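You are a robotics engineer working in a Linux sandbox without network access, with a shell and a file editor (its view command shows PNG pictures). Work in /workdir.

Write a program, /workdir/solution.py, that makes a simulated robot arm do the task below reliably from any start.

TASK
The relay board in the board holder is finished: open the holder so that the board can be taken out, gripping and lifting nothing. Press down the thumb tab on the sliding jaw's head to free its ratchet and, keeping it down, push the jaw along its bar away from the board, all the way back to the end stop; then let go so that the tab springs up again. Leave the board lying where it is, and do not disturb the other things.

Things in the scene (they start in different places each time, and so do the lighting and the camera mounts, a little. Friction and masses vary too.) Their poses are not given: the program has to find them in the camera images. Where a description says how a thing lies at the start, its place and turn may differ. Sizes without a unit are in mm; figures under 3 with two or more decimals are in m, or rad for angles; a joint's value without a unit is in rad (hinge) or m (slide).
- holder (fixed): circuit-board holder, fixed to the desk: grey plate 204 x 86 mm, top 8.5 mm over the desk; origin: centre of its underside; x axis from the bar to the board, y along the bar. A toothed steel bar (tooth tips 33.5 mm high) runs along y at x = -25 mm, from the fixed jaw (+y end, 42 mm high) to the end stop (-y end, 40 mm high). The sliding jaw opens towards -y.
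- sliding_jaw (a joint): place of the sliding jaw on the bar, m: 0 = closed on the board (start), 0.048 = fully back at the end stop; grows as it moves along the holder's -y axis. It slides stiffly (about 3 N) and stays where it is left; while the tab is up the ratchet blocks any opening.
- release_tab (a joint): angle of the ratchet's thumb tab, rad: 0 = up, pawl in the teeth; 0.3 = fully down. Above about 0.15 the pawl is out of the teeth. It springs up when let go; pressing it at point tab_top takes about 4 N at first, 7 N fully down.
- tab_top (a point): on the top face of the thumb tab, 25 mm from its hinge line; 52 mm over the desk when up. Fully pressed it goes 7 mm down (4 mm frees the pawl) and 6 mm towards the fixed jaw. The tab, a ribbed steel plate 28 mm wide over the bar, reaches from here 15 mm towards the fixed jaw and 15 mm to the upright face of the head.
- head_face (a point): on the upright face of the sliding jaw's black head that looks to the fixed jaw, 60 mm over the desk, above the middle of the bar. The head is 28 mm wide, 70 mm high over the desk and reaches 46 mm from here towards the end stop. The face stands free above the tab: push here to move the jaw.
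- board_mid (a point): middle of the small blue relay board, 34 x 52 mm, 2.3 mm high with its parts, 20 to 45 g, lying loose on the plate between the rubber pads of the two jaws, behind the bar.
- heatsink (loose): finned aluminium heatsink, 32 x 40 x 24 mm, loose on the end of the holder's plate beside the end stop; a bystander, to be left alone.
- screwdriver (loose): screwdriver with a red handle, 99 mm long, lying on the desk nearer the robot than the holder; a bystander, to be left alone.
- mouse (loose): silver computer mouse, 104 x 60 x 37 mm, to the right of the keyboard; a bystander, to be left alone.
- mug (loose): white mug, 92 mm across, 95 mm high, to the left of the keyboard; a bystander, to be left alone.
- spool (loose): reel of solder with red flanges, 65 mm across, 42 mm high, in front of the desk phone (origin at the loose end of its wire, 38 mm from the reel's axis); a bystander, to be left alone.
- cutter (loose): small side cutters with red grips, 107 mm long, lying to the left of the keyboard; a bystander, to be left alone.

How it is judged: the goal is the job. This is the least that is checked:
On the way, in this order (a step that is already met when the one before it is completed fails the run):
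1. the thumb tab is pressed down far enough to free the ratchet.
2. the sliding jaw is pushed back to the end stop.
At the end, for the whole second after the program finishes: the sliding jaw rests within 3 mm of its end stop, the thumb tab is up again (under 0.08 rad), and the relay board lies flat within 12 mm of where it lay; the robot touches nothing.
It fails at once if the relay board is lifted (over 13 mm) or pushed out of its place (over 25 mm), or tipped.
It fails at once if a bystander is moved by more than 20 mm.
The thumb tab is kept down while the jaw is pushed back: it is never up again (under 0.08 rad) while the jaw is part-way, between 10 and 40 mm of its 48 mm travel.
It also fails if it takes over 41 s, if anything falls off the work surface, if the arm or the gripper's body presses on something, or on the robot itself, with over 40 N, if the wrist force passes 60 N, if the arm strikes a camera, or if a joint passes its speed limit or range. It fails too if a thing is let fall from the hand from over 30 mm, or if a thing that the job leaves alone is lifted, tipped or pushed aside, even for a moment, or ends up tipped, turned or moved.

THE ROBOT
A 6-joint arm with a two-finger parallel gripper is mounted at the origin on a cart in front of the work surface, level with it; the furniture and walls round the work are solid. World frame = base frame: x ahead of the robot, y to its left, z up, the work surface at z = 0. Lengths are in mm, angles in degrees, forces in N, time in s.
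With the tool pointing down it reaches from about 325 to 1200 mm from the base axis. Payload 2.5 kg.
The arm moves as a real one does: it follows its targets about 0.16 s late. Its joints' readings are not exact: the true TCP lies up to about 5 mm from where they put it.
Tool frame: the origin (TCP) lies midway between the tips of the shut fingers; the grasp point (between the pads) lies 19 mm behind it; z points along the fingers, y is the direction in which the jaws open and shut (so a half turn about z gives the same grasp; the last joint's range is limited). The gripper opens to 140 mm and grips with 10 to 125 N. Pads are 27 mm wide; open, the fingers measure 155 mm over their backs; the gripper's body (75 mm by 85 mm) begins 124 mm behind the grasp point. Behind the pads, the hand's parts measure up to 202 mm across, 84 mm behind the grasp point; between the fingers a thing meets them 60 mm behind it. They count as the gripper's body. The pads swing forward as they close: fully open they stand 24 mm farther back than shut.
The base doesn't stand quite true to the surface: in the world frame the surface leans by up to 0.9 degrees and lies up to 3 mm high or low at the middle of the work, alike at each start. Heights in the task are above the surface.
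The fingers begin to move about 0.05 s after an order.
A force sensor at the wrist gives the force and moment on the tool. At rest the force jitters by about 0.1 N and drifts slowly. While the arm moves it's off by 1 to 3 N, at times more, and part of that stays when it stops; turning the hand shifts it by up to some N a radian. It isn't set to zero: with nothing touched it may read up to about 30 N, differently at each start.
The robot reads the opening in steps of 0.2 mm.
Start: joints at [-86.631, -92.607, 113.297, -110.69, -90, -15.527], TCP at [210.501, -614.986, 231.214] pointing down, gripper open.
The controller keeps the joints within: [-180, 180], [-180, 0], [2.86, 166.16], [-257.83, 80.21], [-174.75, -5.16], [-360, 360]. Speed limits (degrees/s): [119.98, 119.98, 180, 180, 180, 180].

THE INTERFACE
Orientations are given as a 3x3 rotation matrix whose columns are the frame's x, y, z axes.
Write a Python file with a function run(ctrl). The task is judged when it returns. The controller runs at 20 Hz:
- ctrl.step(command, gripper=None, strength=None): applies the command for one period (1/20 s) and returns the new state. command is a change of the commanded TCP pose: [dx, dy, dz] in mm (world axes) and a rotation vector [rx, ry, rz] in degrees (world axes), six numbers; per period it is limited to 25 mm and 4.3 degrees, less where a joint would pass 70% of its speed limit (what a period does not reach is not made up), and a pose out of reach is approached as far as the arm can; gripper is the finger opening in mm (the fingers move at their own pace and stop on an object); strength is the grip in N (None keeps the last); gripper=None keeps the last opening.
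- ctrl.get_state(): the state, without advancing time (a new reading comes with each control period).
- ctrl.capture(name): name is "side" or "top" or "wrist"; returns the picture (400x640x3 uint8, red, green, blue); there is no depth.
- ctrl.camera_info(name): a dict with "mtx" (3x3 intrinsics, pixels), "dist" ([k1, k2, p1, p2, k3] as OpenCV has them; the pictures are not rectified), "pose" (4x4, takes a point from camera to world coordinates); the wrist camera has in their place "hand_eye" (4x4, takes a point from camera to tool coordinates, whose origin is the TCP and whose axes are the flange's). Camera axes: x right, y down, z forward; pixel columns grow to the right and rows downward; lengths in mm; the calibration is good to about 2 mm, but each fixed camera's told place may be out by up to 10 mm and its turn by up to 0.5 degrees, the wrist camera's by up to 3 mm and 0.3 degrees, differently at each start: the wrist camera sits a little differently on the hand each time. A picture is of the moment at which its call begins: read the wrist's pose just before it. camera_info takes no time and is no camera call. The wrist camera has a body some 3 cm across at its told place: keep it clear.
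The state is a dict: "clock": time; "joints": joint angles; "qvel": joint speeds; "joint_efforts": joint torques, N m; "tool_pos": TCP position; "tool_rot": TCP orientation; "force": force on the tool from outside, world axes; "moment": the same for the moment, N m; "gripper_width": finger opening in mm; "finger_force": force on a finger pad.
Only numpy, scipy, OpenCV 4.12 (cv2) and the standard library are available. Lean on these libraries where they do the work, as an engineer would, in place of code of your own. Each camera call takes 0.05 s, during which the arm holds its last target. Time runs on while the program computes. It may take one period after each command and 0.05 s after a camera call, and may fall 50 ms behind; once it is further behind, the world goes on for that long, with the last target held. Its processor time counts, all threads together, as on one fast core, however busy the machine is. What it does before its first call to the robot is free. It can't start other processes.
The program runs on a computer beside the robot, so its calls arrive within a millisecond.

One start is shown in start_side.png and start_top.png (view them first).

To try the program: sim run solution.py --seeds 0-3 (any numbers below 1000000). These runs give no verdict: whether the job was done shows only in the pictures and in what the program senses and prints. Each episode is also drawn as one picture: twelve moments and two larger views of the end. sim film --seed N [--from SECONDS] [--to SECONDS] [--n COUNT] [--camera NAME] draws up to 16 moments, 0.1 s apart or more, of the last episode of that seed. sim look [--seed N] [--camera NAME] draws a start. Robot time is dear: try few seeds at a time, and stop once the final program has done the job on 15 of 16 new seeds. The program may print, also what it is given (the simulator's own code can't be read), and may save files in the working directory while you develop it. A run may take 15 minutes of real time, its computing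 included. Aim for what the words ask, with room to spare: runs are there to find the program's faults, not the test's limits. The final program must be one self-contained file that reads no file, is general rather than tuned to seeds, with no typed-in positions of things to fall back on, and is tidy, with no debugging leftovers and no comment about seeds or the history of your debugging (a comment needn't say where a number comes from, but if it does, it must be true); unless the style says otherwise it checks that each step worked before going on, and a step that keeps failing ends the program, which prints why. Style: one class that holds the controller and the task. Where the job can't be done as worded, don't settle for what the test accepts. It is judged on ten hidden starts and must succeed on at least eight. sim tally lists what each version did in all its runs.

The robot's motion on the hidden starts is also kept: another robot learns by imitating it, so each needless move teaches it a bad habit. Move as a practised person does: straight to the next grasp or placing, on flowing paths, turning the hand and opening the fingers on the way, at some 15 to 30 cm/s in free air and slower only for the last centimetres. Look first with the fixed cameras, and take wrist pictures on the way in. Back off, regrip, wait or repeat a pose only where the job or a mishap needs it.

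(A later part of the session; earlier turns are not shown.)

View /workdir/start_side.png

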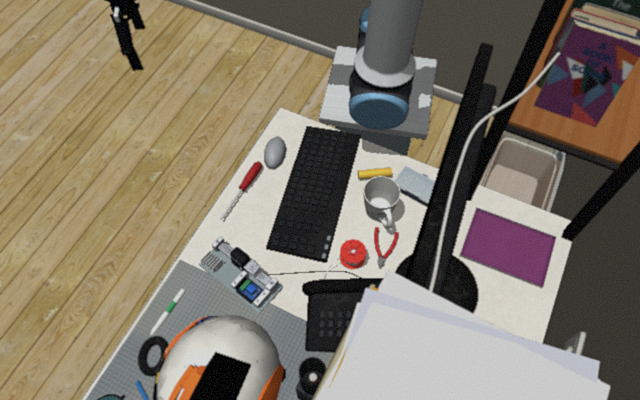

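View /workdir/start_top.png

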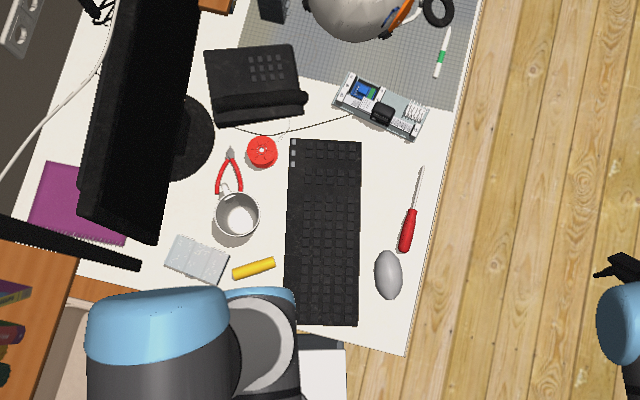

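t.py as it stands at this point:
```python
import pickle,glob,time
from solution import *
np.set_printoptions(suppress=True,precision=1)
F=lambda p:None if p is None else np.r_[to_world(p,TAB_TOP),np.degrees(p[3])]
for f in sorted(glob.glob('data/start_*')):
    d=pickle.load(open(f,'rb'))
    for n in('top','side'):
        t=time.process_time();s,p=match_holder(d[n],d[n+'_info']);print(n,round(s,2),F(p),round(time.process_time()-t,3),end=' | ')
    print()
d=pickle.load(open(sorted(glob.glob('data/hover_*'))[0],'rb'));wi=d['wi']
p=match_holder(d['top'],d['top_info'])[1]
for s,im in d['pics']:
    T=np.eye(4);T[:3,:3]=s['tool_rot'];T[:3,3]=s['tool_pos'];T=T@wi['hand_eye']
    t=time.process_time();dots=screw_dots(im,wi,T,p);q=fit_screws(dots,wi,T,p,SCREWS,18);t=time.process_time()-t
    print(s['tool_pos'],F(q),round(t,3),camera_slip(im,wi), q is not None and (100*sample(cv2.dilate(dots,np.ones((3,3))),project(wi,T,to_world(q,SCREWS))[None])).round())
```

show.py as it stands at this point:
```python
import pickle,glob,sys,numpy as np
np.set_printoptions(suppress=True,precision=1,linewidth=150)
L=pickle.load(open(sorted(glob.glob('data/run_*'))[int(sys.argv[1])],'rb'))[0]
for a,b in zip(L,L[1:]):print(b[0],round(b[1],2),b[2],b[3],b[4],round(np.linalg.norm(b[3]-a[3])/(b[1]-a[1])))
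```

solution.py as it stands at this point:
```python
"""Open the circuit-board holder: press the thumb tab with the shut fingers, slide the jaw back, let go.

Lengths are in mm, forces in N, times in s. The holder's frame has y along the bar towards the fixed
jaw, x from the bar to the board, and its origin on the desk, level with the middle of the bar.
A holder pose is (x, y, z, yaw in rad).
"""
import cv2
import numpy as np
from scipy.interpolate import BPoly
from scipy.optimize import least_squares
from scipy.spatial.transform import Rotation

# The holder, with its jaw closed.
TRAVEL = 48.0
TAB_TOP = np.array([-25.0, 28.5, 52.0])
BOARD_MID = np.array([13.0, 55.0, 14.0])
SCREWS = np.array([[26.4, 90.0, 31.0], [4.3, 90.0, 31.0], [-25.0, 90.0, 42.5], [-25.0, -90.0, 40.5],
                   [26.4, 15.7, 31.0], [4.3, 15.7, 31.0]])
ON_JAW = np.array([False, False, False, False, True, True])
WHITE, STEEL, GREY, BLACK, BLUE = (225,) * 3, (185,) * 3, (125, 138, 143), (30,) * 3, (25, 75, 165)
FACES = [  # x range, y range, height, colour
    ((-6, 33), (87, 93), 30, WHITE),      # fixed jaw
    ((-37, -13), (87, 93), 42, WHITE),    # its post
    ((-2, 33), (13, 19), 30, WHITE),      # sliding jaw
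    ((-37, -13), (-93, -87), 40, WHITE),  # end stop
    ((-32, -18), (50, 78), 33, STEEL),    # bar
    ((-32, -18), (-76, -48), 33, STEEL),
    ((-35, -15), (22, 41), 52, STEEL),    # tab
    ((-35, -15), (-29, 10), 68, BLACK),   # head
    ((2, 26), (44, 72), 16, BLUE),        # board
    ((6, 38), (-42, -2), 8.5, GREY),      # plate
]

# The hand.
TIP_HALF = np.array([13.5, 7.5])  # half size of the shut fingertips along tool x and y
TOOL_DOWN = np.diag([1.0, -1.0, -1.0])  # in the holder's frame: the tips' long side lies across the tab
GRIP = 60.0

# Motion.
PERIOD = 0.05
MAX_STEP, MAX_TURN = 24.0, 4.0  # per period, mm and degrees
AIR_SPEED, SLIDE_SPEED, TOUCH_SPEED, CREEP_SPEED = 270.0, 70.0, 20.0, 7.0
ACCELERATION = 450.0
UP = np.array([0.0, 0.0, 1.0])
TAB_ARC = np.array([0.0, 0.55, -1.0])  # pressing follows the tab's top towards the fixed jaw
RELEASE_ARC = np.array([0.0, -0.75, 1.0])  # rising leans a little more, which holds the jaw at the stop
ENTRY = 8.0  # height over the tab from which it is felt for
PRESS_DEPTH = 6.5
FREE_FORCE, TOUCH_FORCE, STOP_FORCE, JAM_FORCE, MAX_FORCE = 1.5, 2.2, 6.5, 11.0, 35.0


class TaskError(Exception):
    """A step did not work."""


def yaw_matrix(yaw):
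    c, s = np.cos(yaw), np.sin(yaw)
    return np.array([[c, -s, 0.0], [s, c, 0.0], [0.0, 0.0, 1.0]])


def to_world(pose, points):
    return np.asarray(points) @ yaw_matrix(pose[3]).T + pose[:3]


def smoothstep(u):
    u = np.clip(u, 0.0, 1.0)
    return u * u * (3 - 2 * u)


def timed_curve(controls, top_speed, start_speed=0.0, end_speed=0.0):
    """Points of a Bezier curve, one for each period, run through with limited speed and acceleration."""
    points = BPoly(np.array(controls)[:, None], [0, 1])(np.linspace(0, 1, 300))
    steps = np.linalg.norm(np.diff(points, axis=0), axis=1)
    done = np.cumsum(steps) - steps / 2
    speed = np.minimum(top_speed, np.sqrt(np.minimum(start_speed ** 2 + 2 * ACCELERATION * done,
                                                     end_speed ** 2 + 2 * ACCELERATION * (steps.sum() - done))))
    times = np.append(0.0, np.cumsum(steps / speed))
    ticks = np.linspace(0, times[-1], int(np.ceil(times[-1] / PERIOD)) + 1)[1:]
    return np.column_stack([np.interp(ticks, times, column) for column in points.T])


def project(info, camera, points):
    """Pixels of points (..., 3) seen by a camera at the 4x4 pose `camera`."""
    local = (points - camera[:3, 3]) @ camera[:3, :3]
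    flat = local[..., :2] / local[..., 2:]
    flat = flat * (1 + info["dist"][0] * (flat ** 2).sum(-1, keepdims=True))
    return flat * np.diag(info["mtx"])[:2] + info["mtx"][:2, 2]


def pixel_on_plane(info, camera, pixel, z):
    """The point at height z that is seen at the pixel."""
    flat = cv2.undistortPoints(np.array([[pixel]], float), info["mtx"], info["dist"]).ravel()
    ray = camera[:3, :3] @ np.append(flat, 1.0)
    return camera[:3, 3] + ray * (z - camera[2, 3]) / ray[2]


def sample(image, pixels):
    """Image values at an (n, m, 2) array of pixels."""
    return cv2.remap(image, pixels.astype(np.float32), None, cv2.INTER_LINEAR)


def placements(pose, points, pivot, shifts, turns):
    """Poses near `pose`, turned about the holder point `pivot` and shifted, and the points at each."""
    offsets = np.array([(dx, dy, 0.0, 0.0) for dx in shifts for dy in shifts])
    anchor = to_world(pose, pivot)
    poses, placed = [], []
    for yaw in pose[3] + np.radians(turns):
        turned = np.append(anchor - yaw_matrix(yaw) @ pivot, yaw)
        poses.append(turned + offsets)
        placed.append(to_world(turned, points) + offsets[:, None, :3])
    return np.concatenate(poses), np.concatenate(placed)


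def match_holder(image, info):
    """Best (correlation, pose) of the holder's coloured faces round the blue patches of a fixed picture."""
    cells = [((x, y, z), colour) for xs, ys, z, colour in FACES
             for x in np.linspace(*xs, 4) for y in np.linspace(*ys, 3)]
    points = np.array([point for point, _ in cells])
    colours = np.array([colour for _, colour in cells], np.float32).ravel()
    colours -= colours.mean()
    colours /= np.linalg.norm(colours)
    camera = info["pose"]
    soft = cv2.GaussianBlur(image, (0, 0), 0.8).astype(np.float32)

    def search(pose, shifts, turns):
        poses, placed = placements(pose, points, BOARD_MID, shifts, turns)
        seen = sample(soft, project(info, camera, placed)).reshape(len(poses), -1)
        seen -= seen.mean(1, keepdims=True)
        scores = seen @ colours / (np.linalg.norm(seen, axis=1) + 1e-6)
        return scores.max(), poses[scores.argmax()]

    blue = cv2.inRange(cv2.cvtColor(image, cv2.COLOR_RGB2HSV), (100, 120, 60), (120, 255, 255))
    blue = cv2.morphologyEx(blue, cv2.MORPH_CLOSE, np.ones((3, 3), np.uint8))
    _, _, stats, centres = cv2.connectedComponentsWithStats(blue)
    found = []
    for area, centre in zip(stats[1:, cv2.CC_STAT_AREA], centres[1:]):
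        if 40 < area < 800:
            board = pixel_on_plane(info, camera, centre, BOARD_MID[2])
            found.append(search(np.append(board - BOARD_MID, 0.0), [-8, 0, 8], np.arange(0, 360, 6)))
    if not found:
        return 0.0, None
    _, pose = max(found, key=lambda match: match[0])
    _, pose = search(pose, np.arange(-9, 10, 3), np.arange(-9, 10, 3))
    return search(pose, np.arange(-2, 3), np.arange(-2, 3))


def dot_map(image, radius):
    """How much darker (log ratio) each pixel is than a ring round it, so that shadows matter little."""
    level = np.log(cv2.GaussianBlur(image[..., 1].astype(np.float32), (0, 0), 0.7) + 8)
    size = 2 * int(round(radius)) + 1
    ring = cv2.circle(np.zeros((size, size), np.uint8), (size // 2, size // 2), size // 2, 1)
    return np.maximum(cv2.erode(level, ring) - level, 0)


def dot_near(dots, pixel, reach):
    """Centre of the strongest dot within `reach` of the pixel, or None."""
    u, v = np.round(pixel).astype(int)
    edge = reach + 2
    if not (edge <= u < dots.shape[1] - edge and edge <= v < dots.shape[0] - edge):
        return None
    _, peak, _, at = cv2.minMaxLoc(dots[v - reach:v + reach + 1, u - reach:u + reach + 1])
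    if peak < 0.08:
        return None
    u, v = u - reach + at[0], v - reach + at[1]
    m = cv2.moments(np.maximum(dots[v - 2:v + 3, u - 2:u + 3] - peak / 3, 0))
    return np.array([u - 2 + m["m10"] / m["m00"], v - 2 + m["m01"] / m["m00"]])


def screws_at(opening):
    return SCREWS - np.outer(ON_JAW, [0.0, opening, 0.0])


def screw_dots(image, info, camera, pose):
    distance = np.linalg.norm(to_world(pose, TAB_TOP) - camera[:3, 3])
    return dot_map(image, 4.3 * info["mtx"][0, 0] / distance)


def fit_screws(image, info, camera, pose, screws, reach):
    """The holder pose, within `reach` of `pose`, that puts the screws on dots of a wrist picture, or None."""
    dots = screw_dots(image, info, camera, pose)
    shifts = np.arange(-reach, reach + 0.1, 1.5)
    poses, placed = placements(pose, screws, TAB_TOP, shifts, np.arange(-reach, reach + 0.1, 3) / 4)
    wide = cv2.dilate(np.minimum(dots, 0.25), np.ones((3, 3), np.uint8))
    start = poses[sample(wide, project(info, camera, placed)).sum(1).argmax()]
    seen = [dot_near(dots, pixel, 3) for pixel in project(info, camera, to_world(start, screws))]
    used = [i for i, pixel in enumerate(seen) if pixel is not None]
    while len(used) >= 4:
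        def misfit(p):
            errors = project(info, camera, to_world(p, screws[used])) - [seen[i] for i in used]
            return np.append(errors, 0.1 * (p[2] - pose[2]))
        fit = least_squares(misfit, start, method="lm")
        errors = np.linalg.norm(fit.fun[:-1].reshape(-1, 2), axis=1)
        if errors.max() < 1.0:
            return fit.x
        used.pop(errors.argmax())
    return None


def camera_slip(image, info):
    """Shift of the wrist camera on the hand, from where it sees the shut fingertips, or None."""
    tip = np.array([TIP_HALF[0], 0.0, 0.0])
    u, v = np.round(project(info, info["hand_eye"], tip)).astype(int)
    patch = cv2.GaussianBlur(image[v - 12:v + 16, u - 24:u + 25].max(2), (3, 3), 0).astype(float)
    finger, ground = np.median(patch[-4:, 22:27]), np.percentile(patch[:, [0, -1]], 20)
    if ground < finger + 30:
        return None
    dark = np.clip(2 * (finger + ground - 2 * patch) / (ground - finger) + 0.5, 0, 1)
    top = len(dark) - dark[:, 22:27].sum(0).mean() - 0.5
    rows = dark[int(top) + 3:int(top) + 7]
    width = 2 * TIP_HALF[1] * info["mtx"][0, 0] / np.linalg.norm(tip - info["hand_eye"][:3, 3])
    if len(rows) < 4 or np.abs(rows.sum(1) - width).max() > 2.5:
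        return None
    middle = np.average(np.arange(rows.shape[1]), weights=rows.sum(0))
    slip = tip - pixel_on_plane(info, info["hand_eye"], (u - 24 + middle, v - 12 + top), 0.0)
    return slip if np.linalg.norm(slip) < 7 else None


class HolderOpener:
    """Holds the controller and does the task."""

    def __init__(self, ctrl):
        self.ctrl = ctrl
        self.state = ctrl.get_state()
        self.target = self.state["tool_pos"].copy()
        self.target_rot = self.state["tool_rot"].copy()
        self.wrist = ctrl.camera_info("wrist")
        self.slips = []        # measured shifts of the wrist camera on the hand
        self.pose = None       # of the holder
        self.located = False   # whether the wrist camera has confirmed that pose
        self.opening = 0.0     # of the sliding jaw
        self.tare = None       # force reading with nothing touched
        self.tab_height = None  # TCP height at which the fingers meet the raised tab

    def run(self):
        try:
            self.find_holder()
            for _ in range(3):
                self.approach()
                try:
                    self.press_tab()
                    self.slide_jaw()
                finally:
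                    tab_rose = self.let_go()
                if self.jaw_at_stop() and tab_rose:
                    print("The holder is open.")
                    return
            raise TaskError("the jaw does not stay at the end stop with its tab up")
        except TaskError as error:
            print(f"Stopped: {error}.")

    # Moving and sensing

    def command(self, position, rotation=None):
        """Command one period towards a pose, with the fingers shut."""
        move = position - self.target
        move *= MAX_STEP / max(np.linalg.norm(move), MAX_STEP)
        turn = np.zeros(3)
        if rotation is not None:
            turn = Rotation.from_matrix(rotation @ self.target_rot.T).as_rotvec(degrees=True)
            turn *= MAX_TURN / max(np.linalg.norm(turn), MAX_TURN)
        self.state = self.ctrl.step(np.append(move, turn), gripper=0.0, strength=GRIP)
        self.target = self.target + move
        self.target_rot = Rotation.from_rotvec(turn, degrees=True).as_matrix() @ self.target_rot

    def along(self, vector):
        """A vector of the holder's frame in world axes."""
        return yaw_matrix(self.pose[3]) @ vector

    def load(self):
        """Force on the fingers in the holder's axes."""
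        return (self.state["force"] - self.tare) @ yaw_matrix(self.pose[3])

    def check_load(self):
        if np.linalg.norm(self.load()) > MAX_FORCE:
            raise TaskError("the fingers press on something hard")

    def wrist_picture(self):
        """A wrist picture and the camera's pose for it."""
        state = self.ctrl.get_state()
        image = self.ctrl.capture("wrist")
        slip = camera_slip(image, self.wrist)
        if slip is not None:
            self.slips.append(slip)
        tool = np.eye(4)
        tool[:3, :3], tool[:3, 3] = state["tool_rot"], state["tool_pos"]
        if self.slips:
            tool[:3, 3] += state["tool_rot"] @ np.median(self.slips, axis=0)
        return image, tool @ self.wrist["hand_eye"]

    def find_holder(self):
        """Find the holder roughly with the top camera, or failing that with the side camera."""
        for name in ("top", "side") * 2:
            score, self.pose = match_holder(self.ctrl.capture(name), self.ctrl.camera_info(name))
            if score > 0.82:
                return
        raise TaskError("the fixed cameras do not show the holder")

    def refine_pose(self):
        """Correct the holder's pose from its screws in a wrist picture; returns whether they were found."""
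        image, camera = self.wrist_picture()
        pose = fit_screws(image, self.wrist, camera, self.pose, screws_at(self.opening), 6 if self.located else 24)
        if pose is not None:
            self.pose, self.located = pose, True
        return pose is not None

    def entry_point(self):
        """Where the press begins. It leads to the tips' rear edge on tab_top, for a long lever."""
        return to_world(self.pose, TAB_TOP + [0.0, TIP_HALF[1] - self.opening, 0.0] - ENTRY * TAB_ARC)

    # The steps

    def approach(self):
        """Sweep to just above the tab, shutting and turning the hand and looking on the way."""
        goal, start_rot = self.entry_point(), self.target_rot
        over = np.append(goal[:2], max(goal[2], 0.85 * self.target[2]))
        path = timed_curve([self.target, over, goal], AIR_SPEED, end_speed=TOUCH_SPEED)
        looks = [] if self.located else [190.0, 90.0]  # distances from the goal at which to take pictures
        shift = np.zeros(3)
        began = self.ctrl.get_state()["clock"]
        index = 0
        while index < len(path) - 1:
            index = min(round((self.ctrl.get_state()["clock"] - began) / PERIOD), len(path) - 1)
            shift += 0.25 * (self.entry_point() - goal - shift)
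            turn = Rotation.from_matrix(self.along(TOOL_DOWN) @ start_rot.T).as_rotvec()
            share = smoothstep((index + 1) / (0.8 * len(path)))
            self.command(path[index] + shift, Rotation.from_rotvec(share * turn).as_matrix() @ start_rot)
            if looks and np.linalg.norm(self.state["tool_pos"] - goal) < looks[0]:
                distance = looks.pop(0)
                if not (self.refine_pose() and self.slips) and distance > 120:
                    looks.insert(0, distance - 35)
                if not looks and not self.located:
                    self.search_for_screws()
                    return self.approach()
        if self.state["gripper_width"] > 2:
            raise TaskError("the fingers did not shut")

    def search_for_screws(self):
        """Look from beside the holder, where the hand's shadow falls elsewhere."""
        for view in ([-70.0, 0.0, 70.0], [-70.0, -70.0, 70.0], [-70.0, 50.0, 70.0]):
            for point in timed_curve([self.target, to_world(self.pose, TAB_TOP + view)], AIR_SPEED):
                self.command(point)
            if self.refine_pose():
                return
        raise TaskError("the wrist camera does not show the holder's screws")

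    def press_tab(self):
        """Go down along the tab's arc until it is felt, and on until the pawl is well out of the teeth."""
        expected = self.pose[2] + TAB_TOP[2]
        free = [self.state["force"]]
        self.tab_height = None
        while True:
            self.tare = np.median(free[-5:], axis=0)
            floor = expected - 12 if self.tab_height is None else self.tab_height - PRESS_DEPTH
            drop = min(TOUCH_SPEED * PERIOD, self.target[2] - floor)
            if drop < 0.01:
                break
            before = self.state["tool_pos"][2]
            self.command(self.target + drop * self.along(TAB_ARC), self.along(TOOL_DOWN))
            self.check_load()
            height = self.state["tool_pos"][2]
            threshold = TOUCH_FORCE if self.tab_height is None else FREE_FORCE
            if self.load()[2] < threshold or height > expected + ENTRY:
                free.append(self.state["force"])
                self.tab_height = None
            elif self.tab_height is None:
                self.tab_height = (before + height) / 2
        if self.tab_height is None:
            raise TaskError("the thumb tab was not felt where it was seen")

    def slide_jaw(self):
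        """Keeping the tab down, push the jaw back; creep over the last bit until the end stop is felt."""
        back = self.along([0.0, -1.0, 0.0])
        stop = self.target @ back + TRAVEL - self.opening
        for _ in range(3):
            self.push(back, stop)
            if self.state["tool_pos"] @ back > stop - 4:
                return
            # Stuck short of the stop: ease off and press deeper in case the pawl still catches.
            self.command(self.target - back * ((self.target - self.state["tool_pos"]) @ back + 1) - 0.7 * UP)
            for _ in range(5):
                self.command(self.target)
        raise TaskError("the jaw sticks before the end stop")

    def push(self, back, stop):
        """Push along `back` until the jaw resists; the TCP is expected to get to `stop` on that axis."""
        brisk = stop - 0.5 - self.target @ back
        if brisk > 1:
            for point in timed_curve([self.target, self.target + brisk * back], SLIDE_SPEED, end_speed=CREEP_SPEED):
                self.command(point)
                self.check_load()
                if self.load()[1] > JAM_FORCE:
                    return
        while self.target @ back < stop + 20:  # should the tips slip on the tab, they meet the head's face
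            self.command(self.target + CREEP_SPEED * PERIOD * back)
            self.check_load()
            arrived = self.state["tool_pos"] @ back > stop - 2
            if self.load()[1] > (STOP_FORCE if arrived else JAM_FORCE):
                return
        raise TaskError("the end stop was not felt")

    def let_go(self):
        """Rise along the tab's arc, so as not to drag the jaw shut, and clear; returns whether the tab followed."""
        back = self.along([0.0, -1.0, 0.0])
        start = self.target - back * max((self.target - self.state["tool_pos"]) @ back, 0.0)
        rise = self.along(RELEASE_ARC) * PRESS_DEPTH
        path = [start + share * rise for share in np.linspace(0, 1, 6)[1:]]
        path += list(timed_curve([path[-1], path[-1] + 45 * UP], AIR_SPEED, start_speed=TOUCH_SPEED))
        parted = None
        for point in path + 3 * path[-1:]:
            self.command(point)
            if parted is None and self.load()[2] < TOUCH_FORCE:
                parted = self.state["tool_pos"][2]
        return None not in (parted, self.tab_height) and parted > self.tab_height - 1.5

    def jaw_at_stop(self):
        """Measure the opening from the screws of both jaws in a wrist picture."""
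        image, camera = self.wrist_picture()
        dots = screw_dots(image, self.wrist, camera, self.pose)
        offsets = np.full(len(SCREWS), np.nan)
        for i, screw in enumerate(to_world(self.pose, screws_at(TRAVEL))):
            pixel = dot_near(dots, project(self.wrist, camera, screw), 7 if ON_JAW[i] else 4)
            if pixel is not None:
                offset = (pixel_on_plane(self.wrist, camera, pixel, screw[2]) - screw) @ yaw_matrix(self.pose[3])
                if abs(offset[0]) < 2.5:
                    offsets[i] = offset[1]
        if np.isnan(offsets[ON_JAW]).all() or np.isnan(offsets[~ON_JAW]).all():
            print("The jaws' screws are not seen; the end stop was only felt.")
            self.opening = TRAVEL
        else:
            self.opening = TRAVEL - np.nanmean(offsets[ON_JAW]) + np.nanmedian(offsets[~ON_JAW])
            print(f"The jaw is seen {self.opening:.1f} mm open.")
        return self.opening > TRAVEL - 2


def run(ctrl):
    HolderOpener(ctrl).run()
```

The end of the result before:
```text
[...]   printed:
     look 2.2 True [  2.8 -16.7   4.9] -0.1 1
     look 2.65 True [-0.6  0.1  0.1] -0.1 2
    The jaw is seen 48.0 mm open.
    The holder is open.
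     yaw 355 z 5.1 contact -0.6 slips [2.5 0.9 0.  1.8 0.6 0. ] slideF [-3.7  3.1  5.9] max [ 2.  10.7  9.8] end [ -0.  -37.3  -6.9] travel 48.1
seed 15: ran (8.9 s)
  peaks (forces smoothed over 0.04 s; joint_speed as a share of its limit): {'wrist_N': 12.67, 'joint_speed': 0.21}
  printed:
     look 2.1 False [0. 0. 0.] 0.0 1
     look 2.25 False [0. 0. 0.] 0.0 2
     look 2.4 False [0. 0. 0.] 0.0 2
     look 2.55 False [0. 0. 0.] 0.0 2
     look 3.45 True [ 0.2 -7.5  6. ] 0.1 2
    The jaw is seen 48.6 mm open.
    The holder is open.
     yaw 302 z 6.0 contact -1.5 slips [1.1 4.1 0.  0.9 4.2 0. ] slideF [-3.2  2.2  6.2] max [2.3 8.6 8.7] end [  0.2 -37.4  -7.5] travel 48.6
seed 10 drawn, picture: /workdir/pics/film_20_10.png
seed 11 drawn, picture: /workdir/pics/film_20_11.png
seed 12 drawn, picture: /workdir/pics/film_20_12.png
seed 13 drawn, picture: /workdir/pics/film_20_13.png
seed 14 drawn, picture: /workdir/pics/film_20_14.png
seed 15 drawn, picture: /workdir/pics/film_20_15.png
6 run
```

```bash
cd /workdir; cat > v.py <<'E'
import pickle,glob
from solution import *
rows=[]
for f in sorted(glob.glob('data/run_*')):
    L,pics,wi=pickle.load(open(f,'rb'))
    if len(pics)<5: continue
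    print(f);pose=pics[-1][2];row=[];row2=[]
    for im,T,_ in pics[:4]:
        px=project(wi,T,to_world(pose,SCREWS));c=px.mean(0).astype(int)
        d=screw_dots(im,wi,T,pose);print((100*sample(cv2.dilate(d,np.ones((3,3))),px[None])).round())
        for src,R in((im,row),(cv2.cvtColor(np.clip(d*500,0,255).astype('u1'),cv2.COLOR_GRAY2RGB),row2)):
            a=cv2.resize(cv2.getRectSubPix(src,(160,160),tuple(map(float,c))),None,fx=3,fy=3,interpolation=cv2.INTER_CUBIC)
            for p in px:cv2.circle(a,tuple(((p-c+80)*3).astype(int)),14,(255,0,0),1)
            R.append(a)
    rows+=[np.hstack(row),np.hstack(row2)]
cv2.imwrite('w.png',np.vstack(rows)[...,::-1])
E
python3 v.py
```

View /workdir/w.png

```text
data/run_1799220753930.pkl
[[2. 2. 0. 0. 0. 0.]]
[[ 0.  8. 10.  0.  0.  0.]]
[[0. 6. 8. 7. 0. 0.]]
[[ 1.  7. 30.  0.  0.  0.]]
data/run_1799220767204.pkl
[[3. 0. 2. 0. 0. 0.]]
[[1. 1. 3. 3. 0. 0.]]
[[3. 3. 5. 3. 0. 0.]]
[[10. 14. 11.  0.  0.  0.]]
```

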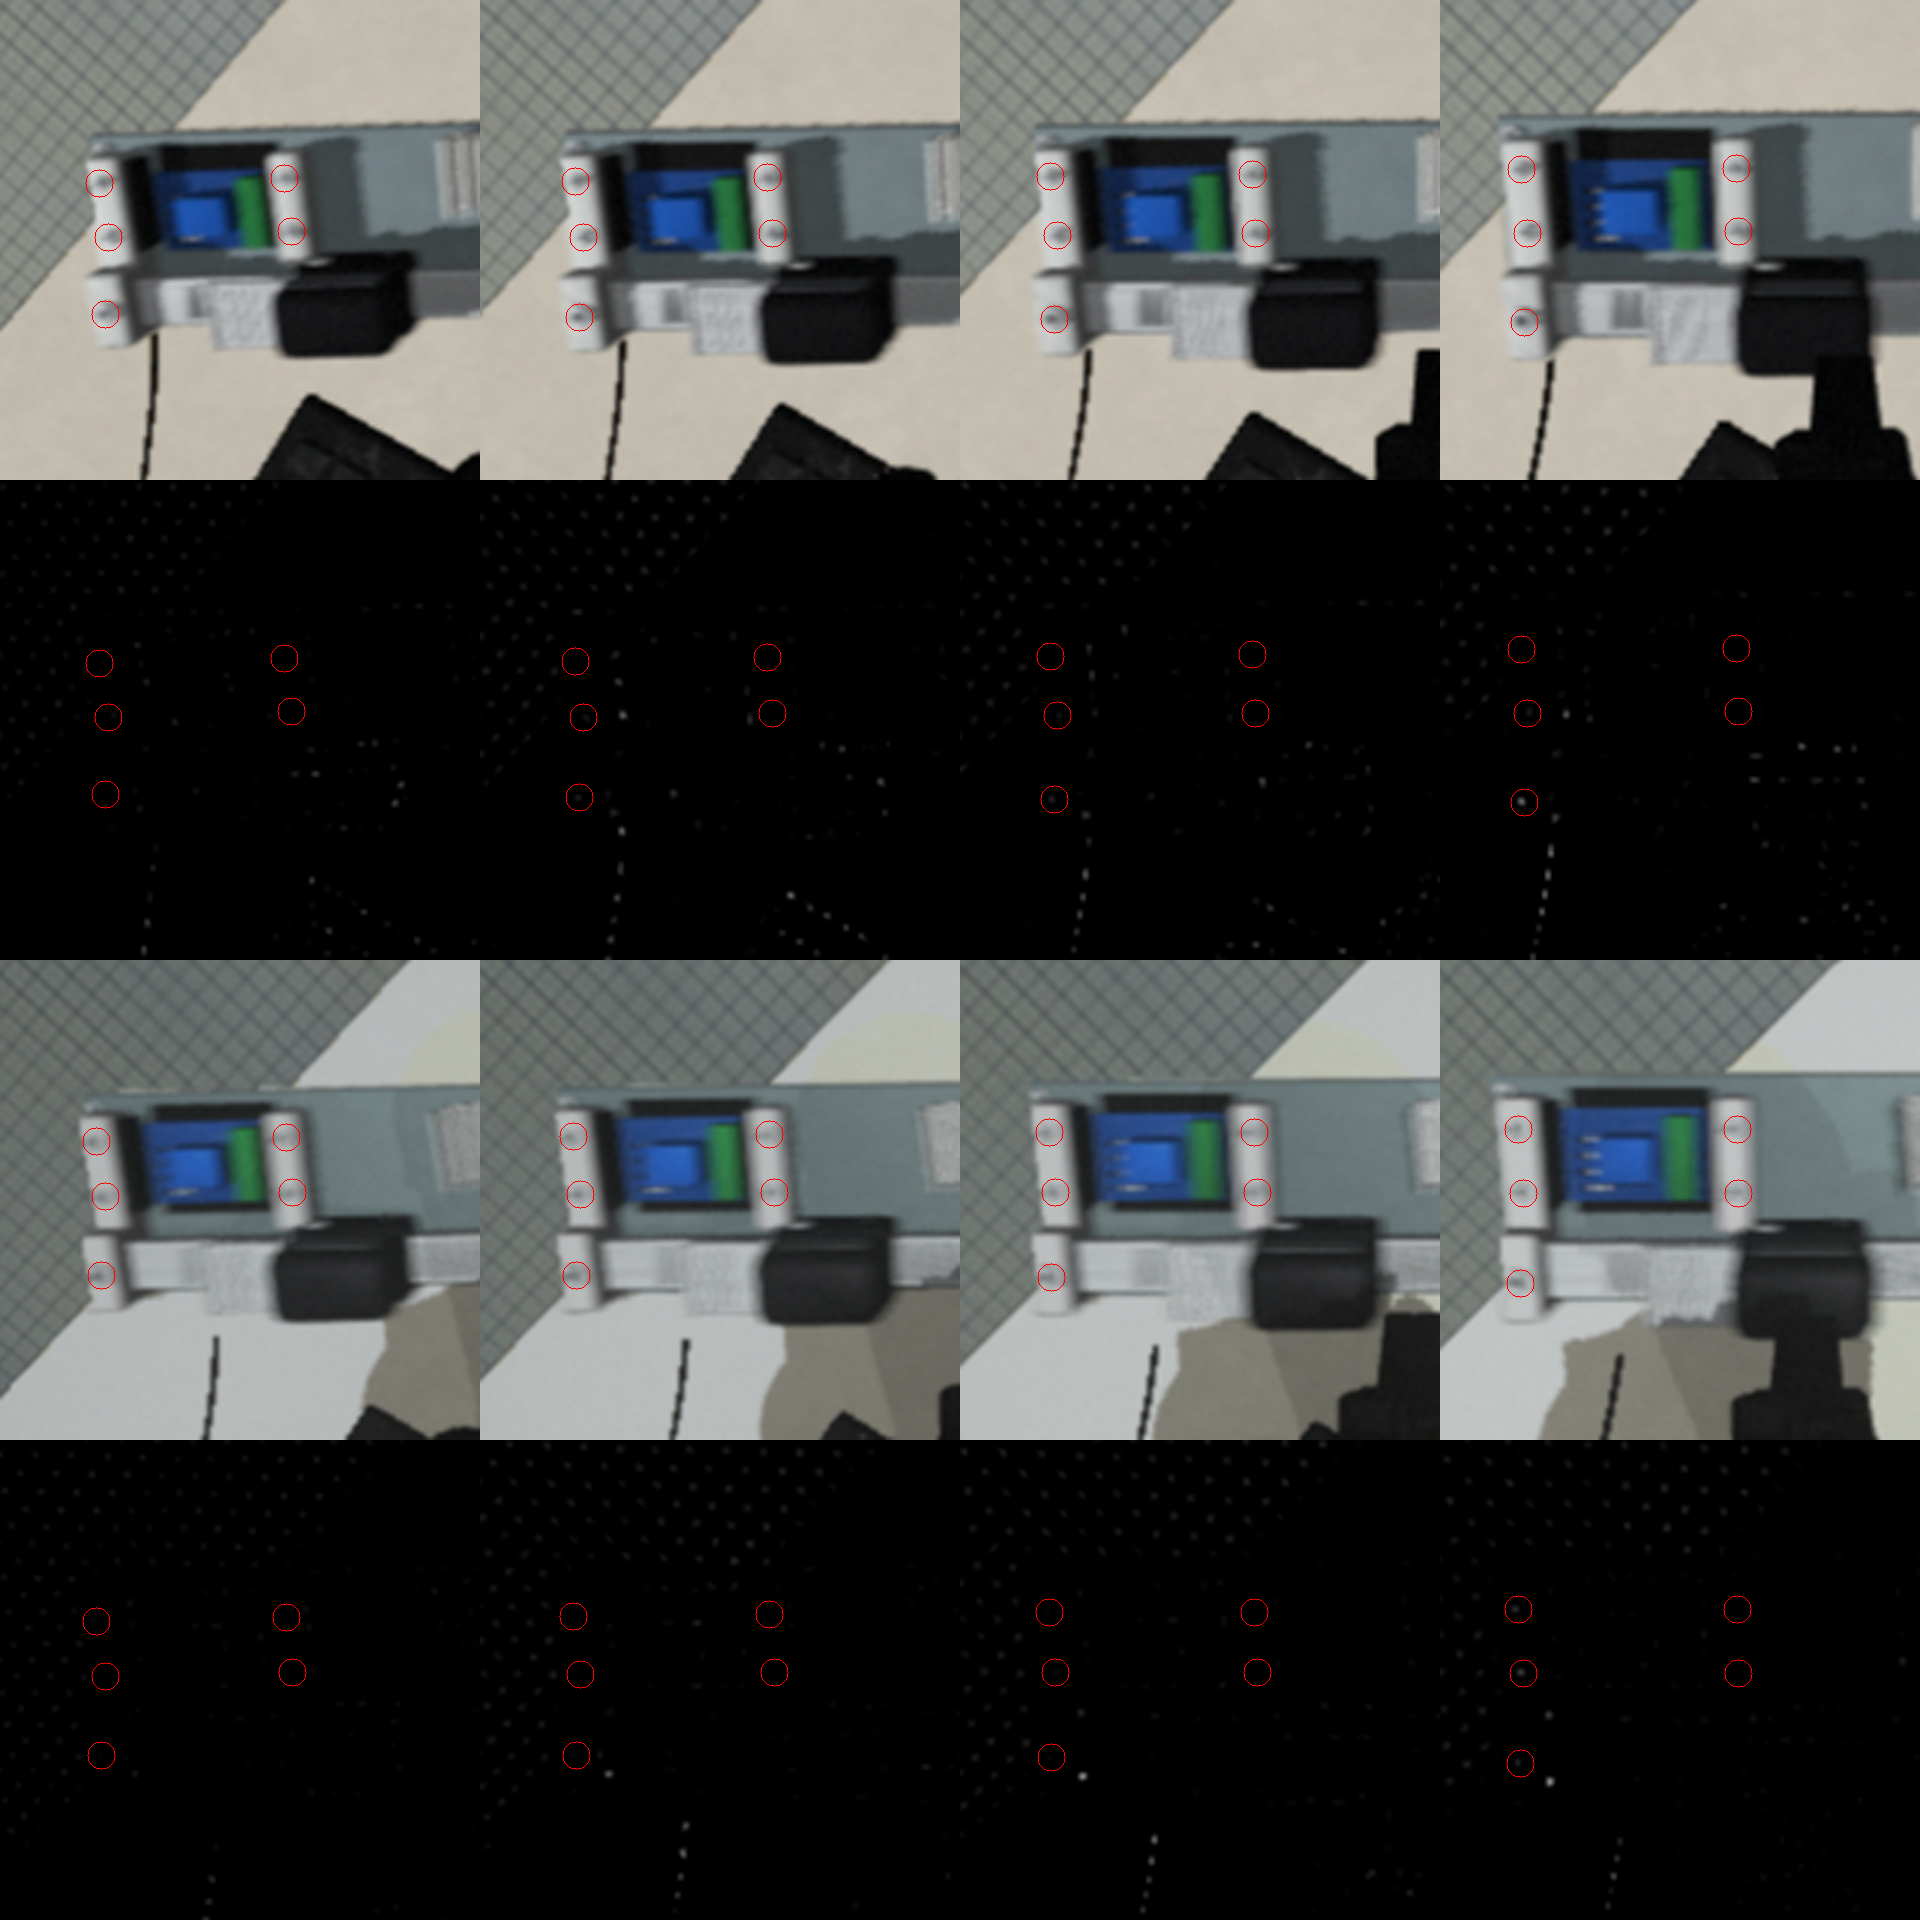

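```bash
cd /workdir; cp solution.py old.py; python3 - <<'E'
s=open('solution.py').read()
a=s.index('def dot_map');b=s.index('def dot_near')
s=s[:a]+'''def dot_map(image, radius):
    """How much darker (log ratio, so that shadows matter little) small spots are than their surroundings.

    Spots are compared only with what lies `radius` above and below them, along the jaws' narrow tops:
    that contrast survives the blur of the moving camera.
    """
    level = np.log(cv2.GaussianBlur(image[..., 1].astype(np.float32), (0, 0), 0.8) + 25)
    reach = int(round(radius))
    ends = np.zeros((2 * reach + 1, 3), np.uint8)
    ends[[0, -1]] = 1
    dark = np.maximum(cv2.erode(level, ends) - level, 0)
    lines = cv2.morphologyEx(cv2.dilate(dark, np.ones((3, 1), np.uint8)), cv2.MORPH_OPEN,
                             np.ones((1, 4 * reach + 1), np.uint8))
    return np.maximum(dark - lines, 0)


'''+s[b:]
s=s.replace('peak < 0.08','peak < 0.05').replace('np.minimum(dots, 0.25)','np.minimum(dots, 0.12)').replace('4.3 * info','4.6 * info')
s=s.replace('''    u, v = u - reach + at[0], v - reach + at[1]
    m = cv2.moments(np.maximum(dots[v - 2:v + 3, u - 2:u + 3] - peak / 3, 0))
    return np.array([u - 2 +''','''    u, v = u - reach + at[0], v - reach + at[1]
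    m = cv2.moments(np.maximum(dots[v - 2:v + 3, u - 4:u + 5] - peak / 2, 0))
    return np.array([u - 4 +''').replace('edge = reach + 2','edge = reach + 4')
open('solution.py','w').write(s)
E
cat > t.py <<'E'
import pickle,glob,time
from solution import *
np.set_printoptions(suppress=True,precision=1,linewidth=150)
rng=np.random.default_rng(0)
for f in sorted(glob.glob('data/run_*')):
    L,pics,wi=pickle.load(open(f,'rb'));pose=pics[-1][2];print(f[-10:],np.degrees(pose[3]).round())
    for im,T,_ in pics[:-1]:
        d=screw_dots(im,wi,T,pose);px=project(wi,T,to_world(pose,SCREWS));E=[];t=time.process_time()
        for k in range(20):
            p=pose+np.r_[rng.uniform(-17,17,2),rng.uniform(-7,1),rng.uniform(-.04,.04)]
            q=fit_screws(im,wi,T,p,SCREWS,24)
            if q is not None:E.append((to_world(q,TAB_TOP)-to_world(pose,TAB_TOP))@yaw_matrix(pose[3]))
        print('  ',(100*sample(cv2.dilate(d,np.ones((3,5))),px[None])).round(),len(E),*((np.median(E,0),np.abs(E).max(0)) if E else ()),round((time.process_time()-t)/20,3))
E
python3 t.py
```

```text
666411.pkl 306.0
   [[34. 35. 42. 40. 37. 36.]] 20 [-0.1  0.1 -0.6] [0.2 0.2 1.1] 0.022
   [[40. 41. 53. 57. 46. 41.]] 20 [ 0.1 -0.3  0.6] [0.2 0.3 0.7] 0.024
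748404.pkl 322.0
   [[39. 39. 48. 49. 40. 38.]] 20 [-0.1  0.2 -1.2] [0.1 0.3 1.4] 0.021
   [[48. 39. 53. 53.  0. 44.]] 20 [-0.1  0.1 -0.4] [0.1 0.1 0.6] 0.02
748791.pkl 314.0
   [[47. 51. 50. 25. 44. 42.]] 20 [-0.3  0.5 -0.7] [0.3 0.6 1.1] 0.021
   [[48. 46. 53. 57. 49. 45.]] 20 [-0.   0.1 -0.3] [0.1 0.1 0.4] 0.02
749006.pkl 309.0
   [[41. 41. 62. 62. 37. 35.]] 20 [-0.1  0.3 -0.4] [0.2 0.4 0.6] 0.019
   [[39. 46. 71. 71. 39. 39.]] 20 [ 0.1  0.1 -0.2] [0.1 0.1 0.4] 0.022
753930.pkl 301.0
   [[35. 29. 26. 23. 23. 23.]] 20 [-0.7  1.9 -5.5] [0.7 2.  5.9] 0.019
   [[35. 33. 26. 23. 26. 29.]] 20 [-0.8  1.6 -5.3] [0.8 1.7 5.6] 0.021
   [[32. 32. 29. 24. 25. 25.]] 20 [-0.7  1.4 -4.9] [0.7 1.4 5.3] 0.019
   [[33. 30. 29. 15. 28. 26.]] 20 [-0.6  1.2 -6.9] [0.6 1.2 7.1] 0.024
   [[39. 40. 59. 67. 37. 37.]] 20 [-0.1 -0.4 -1.3] [0.1 0.4 1.8] 0.019
758471.pkl 355.0
   [[39. 34. 40. 51. 31. 34.]] 20 [0.6 0.4 0. ] [0.6 0.4 0.2] 0.019
   [[37. 37. 50. 53. 14. 34.]] 20 [ 0.2  0.  -0.5] [0.2 0.  0.6] 0.02
767204.pkl 302.0
   [[22. 21. 24. 14. 15. 18.]] 20 [-0.6  1.7 -0.7] [0.6 1.8 1. ] 0.02
   [[20. 23. 26. 19. 15. 16.]] 20 [-0.5  2.  -1.9] [0.5 2.  2.1] 0.021
   [[19. 19. 17. 17. 17. 17.]] 20 [-0.1  1.8 -1.4] [0.2 1.9 1.6] 0.02
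   [[21. 23. 28. 13. 20. 19.]] 20 [-0.3  2.2 -3.7] [0.4 2.2 4. ] 0.022
   [[22. 27. 51. 54. 26. 24.]] 20 [-0.3 -0.1 -0.3] [0.3 0.1 0.4] 0.02
```

```bash
cd /workdir; python3 - <<'E'
s=open('solution.py').read()
def r(a,b):
    global s
    assert s.count(a)==1,a
    s=s.replace(a,b)
r('ACCELERATION = 450.0','ACCELERATION, LANDING = 450.0, 260.0  # LANDING: the gentler braking above the tab, for a sharp picture')
r('ENTRY = 8.0','ENTRY = 9.0')
r('start_speed=0.0, end_speed=0.0):','start_speed=0.0, end_speed=0.0, braking=ACCELERATION):')
r('end_speed ** 2 + 2 * ACCELERATION *','end_speed ** 2 + 2 * braking *')
r('''        over = np.append(goal[:2], max(goal[2], 0.85 * self.target[2]))
        path = timed_curve([self.target, over, goal], AIR_SPEED, end_speed=TOUCH_SPEED)
        looks = [] if self.located else [190.0, 90.0]''','''        over = goal + 0.6 * (self.target[2] - goal[2]) * UP
        bend = over + 0.1 * (self.target - over)
        path = timed_curve([self.target, bend, over, goal], AIR_SPEED, end_speed=TOUCH_SPEED, braking=LANDING)
        looks = [] if self.located else [200.0, 60.0]''')
r('''                distance = looks.pop(0)
                if not (self.refine_pose() and self.slips) and distance > 120:
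                    looks.insert(0, distance - 35)
                if not looks and not self.located:
                    self.search_for_screws()
                    return self.approach()
''','''                again = 0.8 * looks.pop(0)
                if not (self.refine_pose() and self.slips) and again > (100 if looks else 45):
                    looks.insert(0, again)
                elif not self.located:
                    self.search_for_screws()
                    return self.approach()
''')
open('solution.py','w').write(s)
E
cat solution.py dbg_tail.py > dbg.py; sim run dbg.py --seeds 11;  sim run dbg.py --seeds 15; python3 show.py -1 | sed -n '34,125p'
```

```text
seed 11: ran (7.15 s)
  peaks (forces smoothed over 0.04 s; joint_speed as a share of its limit): {'wrist_N': 12.27, 'joint_speed': 0.24}
  printed:
     look 1.9 True [13.5 -1.1 -2.1] 0.2 1
     look 2.55 True [-1.3 -2.   1.8] 0.0 1
    The jaw is seen 48.1 mm open.
    The holder is open.
     yaw 301 z -0.3 contact 4.4 slips [ 3.  -0.2  0. ] slideF [-3.2  3.4  6.8] max [2.9 8.5 9.2] end [  0.1 -39.9  -1.7] travel 48.0
seed 11 drawn, picture: /workdir/pics/film_21_11.png
1 run
seed 15: ran (7.55 s)
  peaks (forces smoothed over 0.04 s; joint_speed as a share of its limit): {'wrist_N': 11.54, 'joint_speed': 0.21}
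  printed:
     look 2.05 False [0. 0. 0.] 0.0 1
     look 2.25 True [ 1.9 -5.9  4. ] 0.2 2
     look 2.75 True [-1.2 -1.7  0.2] 0.0 2
    The jaw is seen 49.5 mm open.
    The holder is open.
     yaw 302 z 4.2 contact 0.5 slips [1.1 4.1 0.  1.  4.1 0. ] slideF [-2.1  3.6  6. ] max [3.4 8.3 8.2] end [ -0.1 -38.   -5.7] travel 48.4
seed 15 drawn, picture: /workdir/pics/film_22_15.png
1 run
approach 1.8 [  15.2 -174.1  123.7] [  20.5 -213.4  130. ] [2.3 2.2 0. ] 267
approach 1.85 [  13.6 -161.   121.4] [  18.9 -200.3  128. ] [ 0.8  0.5 -1.1] 268
approach 1.9 [  12.  -147.9  119. ] [  17.3 -187.2  125.9] [ 0.2  0.9 -1.1] 267
approach 1.95 [  10.4 -134.9  116.4] [  15.7 -174.1  123.7] [-0.3 -0.3  0.6] 268
approach 2.0 [   8.8 -121.9  113.7] [  14.1 -161.   121.3] [ 1.4 -1.2  1.8] 268
approach 2.05 [   7.2 -108.9  110.8] [  12.5 -147.9  118.9] [0.3 0.9 1.6] 267
approach 2.15 [  4.4 -85.8 104.7] [   9.4 -124.3  114. ] [-1.2 -1.3 -1.1] 244
approach 2.2 [  2.5 -70.5 100.1] [   8.2 -113.1  111.5] [-0.6 -1.2  1.2] 230
approach 2.25 [  1.  -58.5  95.8] [  6.8 -99.6 108.2] [ 1.2 -0.4  1.1] 279
approach 2.35 [ -0.1 -37.3  87.1] [  3.5 -74.6 100.8] [ 0.4 -0.  -0.4] 263
approach 2.4 [ -0.1 -28.3  82.2] [  2.5 -63.5  97.1] [ 1.1 -0.3  1.4] 235
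approach 2.45 [ -0.3 -20.4  76.6] [  1.7 -51.6  92.5] [-0.8  1.4  0.6] 256
approach 2.5 [ -0.5 -13.6  70.4] [  1.1 -40.6  87.4] [0.2 2.3 1.4] 242
approach 2.55 [-0.7 -8.2 63.6] [  0.7 -31.   81.9] [ 0.3 -0.1  0.5] 221
approach 2.6 [-0.8 -4.1 56.7] [  0.3 -22.8  76.1] [-1.   1.   0.7] 202
approach 2.65 [-0.9 -1.1 49.8] [ -0.  -15.9  69.8] [0.5 0.8 0.7] 186
approach 2.7 [-1.   1.  43.1] [ -0.3 -10.4  63.2] [-0.4  2.1  0.3] 172
approach 2.75 [-1.   2.3 37. ] [-0.5 -6.1 56.5] [-0.1  1.5 -0.2] 159
approach 2.85 [-0.9  3.3 26.2] [-1.  -0.7 44.5] [ 0.2  0.6 -0.9] 132
approach 2.9 [-0.7  3.3 21.8] [-0.8  0.9 39.2] [ 0.6  1.1 -0.1] 109
approach 2.95 [-0.5  3.2 18. ] [-0.7  2.  33.4] [ 1.   0.8 -0.2] 119
approach 3.0 [-0.4  3.1 14.8] [-0.8  2.5 27.8] [0.9 1.4 0.5] 111
approach 3.05 [-0.3  3.  12.2] [-0.7  2.8 23.1] [ 1.3  0.7 -0.4] 96
approach 3.1 [-0.2  2.9 10.3] [-0.6  2.9 19. ] [1.3 1.1 0.1] 80
approach 3.15 [-0.2  2.8  8.9] [-0.5  2.9 15.8] [ 0.9  0.5 -0.1] 65
press_tab 3.2 [-0.2  3.4  7.9] [-0.4  2.9 13.1] [ 0.6  0.4 -0.3] 53
press_tab 3.25 [-0.2  3.9  6.9] [-0.4  3.  11.1] [ 0.3  0.6 -0.5] 40
press_tab 3.3 [-0.2  4.5  5.9] [-0.3  3.2  9.6] [ 0.7  0.7 -0.4] 32
press_tab 3.35 [-0.2  5.   4.9] [-0.3  3.6  8.2] [0.7 0.4 0.2] 27
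press_tab 3.4 [-0.2  5.6  3.9] [-0.2  4.   7.1] [0.7 0.4 0.2] 25
press_tab 3.45 [-0.2  6.1  2.9] [-0.2  4.5  6. ] [0.4 0.7 0.4] 24
press_tab 3.5 [-0.2  6.7  1.9] [-0.2  5.1  5. ] [ 0.9  0.5 -0.3] 23
press_tab 3.55 [-0.2  7.2  0.9] [-0.2  5.6  4. ] [0.1 0.1 0. ] 23
press_tab 3.6 [-0.2  7.8 -0.1] [-0.2  6.1  3. ] [-0.3  0.1 -0.1] 23
press_tab 3.65 [-0.2  8.3 -1.1] [-0.2  6.7  1.9] [-0.2  0.1  0.1] 23
press_tab 3.7 [-0.2  8.9 -2.1] [-0.2  7.2  0.9] [-0.2 -0.3  0.2] 23
press_tab 3.75 [-0.2  9.4 -3.1] [-0.1  7.8 -0. ] [-0.7 -0.7  3.3] 22
press_tab 3.8 [-0.2 10.  -4.1] [-0.1  8.3 -1. ] [-0.8 -0.4  3. ] 22
press_tab 3.85 [-0.2 10.5 -5.1] [-0.1  8.9 -1.9] [-1.2 -0.2  3.2] 22
press_tab 3.9 [-0.2 11.1 -6. ] [-0.1  9.5 -2.9] [-1.2  0.3  3.7] 22
push 3.95 [-0.2 10.4 -6. ] [-0.1 10.  -3.9] [-0.6 -0.2  4.3] 22
push 4.0 [-0.2  8.7 -6. ] [-0.  10.3 -4.6] [-0.7  0.8  4.5] 17
push 4.05 [-0.2  5.9 -6. ] [ 0.  10.2 -5.1] [-1.2  3.7  5.9] 10
push 4.1 [-0.2  2.6 -6. ] [ 0.1  9.3 -5.3] [-1.9  3.6  5.7] 17
push 4.15 [-0.2 -0.7 -6. ] [ 0.1  7.6 -5.4] [-1.6  3.7  6.1] 35
push 4.2 [-0.2 -4.1 -6. ] [ 0.1  5.2 -5.5] [-2.3  3.3  5.4] 48
push 4.25 [-0.2 -7.4 -6. ] [ 0.   2.4 -5.6] [-2.   4.2  5.4] 56
push 4.3 [ -0.2 -10.8  -6. ] [ 0.  -0.7 -5.6] [-1.8  2.9  6.6] 61
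push 4.35 [ -0.2 -14.1  -6. ] [ 0.  -3.9 -5.6] [-1.1  3.1  6.4] 64
push 4.4 [ -0.2 -17.4  -6. ] [ 0.  -7.1 -5.6] [-1.1  3.5  6.7] 65
push 4.45 [ -0.2 -20.8  -6. ] [  0.  -10.4  -5.6] [-1.8  3.7  5.8] 66
push 4.5 [ -0.2 -24.1  -6. ] [  0.  -13.7  -5.6] [-2.1  3.5  6.1] 66
push 4.55 [ -0.2 -27.4  -6. ] [  0.  -17.1  -5.6] [-2.2  3.9  5.8] 66
push 4.6 [ -0.2 -30.8  -6. ] [ -0.  -20.4  -5.7] [-2.4  3.4  6.7] 67
push 4.65 [ -0.2 -33.7  -6. ] [ -0.  -23.7  -5.7] [-2.3  4.1  5.8] 67
push 4.7 [ -0.2 -35.6  -6. ] [ -0.  -27.   -5.7] [-2.3  4.5  6.2] 65
push 4.75 [ -0.2 -36.4  -6. ] [ -0.1 -29.9  -5.7] [-2.4  4.3  5.7] 59
push 4.8 [ -0.2 -36.8  -6. ] [ -0.1 -32.3  -5.7] [-2.5  4.   5.8] 47
push 4.85 [ -0.2 -37.1  -6. ] [ -0.1 -34.   -5.7] [-2.   3.8  5.3] 34
push 4.9 [ -0.2 -37.5  -6. ] [ -0.1 -35.1  -5.7] [-2.   3.5  6.1] 23
push 4.95 [ -0.2 -37.8  -6. ] [ -0.1 -35.9  -5.7] [-2.   3.5  5.9] 16
push 5.0 [ -0.2 -38.2  -6. ] [ -0.1 -36.5  -5.7] [-2.7  3.3  6.2] 12
push 5.05 [ -0.2 -38.5  -6. ] [ -0.1 -37.   -5.7] [-2.3  3.3  6.2] 10
push 5.1 [ -0.2 -38.9  -6. ] [ -0.1 -37.4  -5.7] [-2.4  2.9  6.6] 8
push 5.15 [ -0.2 -39.2  -6. ] [ -0.1 -37.8  -5.7] [-2.7  4.6  6.8] 7
push 5.2 [ -0.2 -39.6  -6. ] [ -0.1 -38.   -5.7] [-3.1  6.9  7.7] 4
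let_go 5.25 [ -0.2 -39.   -4.7] [ -0.  -38.2  -5.6] [-3.3  8.3  8.2] 4
let_go 5.3 [ -0.2 -39.9  -3.4] [ -0.1 -38.3  -5.3] [-3.3  8.3  8. ] 6
let_go 5.35 [ -0.2 -40.9  -2.1] [ -0.1 -38.5  -4.7] [-2.7  7.8  7.4] 13
let_go 5.4 [ -0.2 -41.9  -0.8] [ -0.1 -39.   -3.8] [-3.1  7.6  8. ] 20
let_go 5.45 [ -0.2 -42.9   0.5] [ -0.1 -39.6  -2.7] [-3.5  7.3  7.7] 25
let_go 5.5 [ -0.2 -42.9   2. ] [ -0.1 -40.4  -1.5] [-3.9  7.8  7.8] 28
let_go 5.55 [ -0.2 -42.9   4.5] [ -0.  -41.1  -0.2] [-2.4  5.1  5.9] 30
let_go 5.6 [ -0.2 -42.9   8.2] [ -0.1 -41.9   1.2] [ 1.3  0.  -1.9] 32
let_go 5.65 [ -0.2 -42.9  12.9] [ -0.2 -42.5   3. ] [ 0.4  1.1 -1.1] 39
let_go 5.7 [ -0.2 -42.9  18.6] [ -0.3 -42.7   5.8] [ 1.1  0.5 -0.6] 56
let_go 5.75 [ -0.2 -42.9  25.3] [ -0.3 -42.8   9.6] [ 0.6 -0.2 -1.2] 75
let_go 5.8 [ -0.2 -42.9  31.3] [ -0.3 -42.9  14.3] [ 0.5  0.2 -0.5] 95
let_go 5.85 [ -0.2 -42.9  36.3] [ -0.2 -42.9  19.7] [ 1.  -1.  -1.9] 108
let_go 5.9 [ -0.2 -42.9  40.1] [ -0.1 -42.8  25.3] [ 0.4  0.8 -0.8] 112
let_go 5.95 [ -0.2 -42.9  43. ] [ -0.  -42.8  30.6] [ 0.7  0.1 -1.1] 105
let_go 6.0 [ -0.2 -42.9  44.7] [  0.  -42.8  35.1] [-1.1  0.3 -0.3] 91
let_go 6.05 [ -0.2 -42.9  45.5] [  0.1 -42.8  38.8] [0.1 0.8 1.2] 74
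let_go 6.1 [ -0.2 -42.9  45.5] [  0.1 -42.8  41.5] [0.3 0.3 0.2] 54
let_go 6.15 [ -0.2 -42.9  45.5] [  0.  -42.8  43.3] [0.7 0.8 0.8] 36
let_go 6.2 [ -0.2 -42.9  45.5] [  0.  -42.8  44.3] [0.3 0.6 0.7] 21
```

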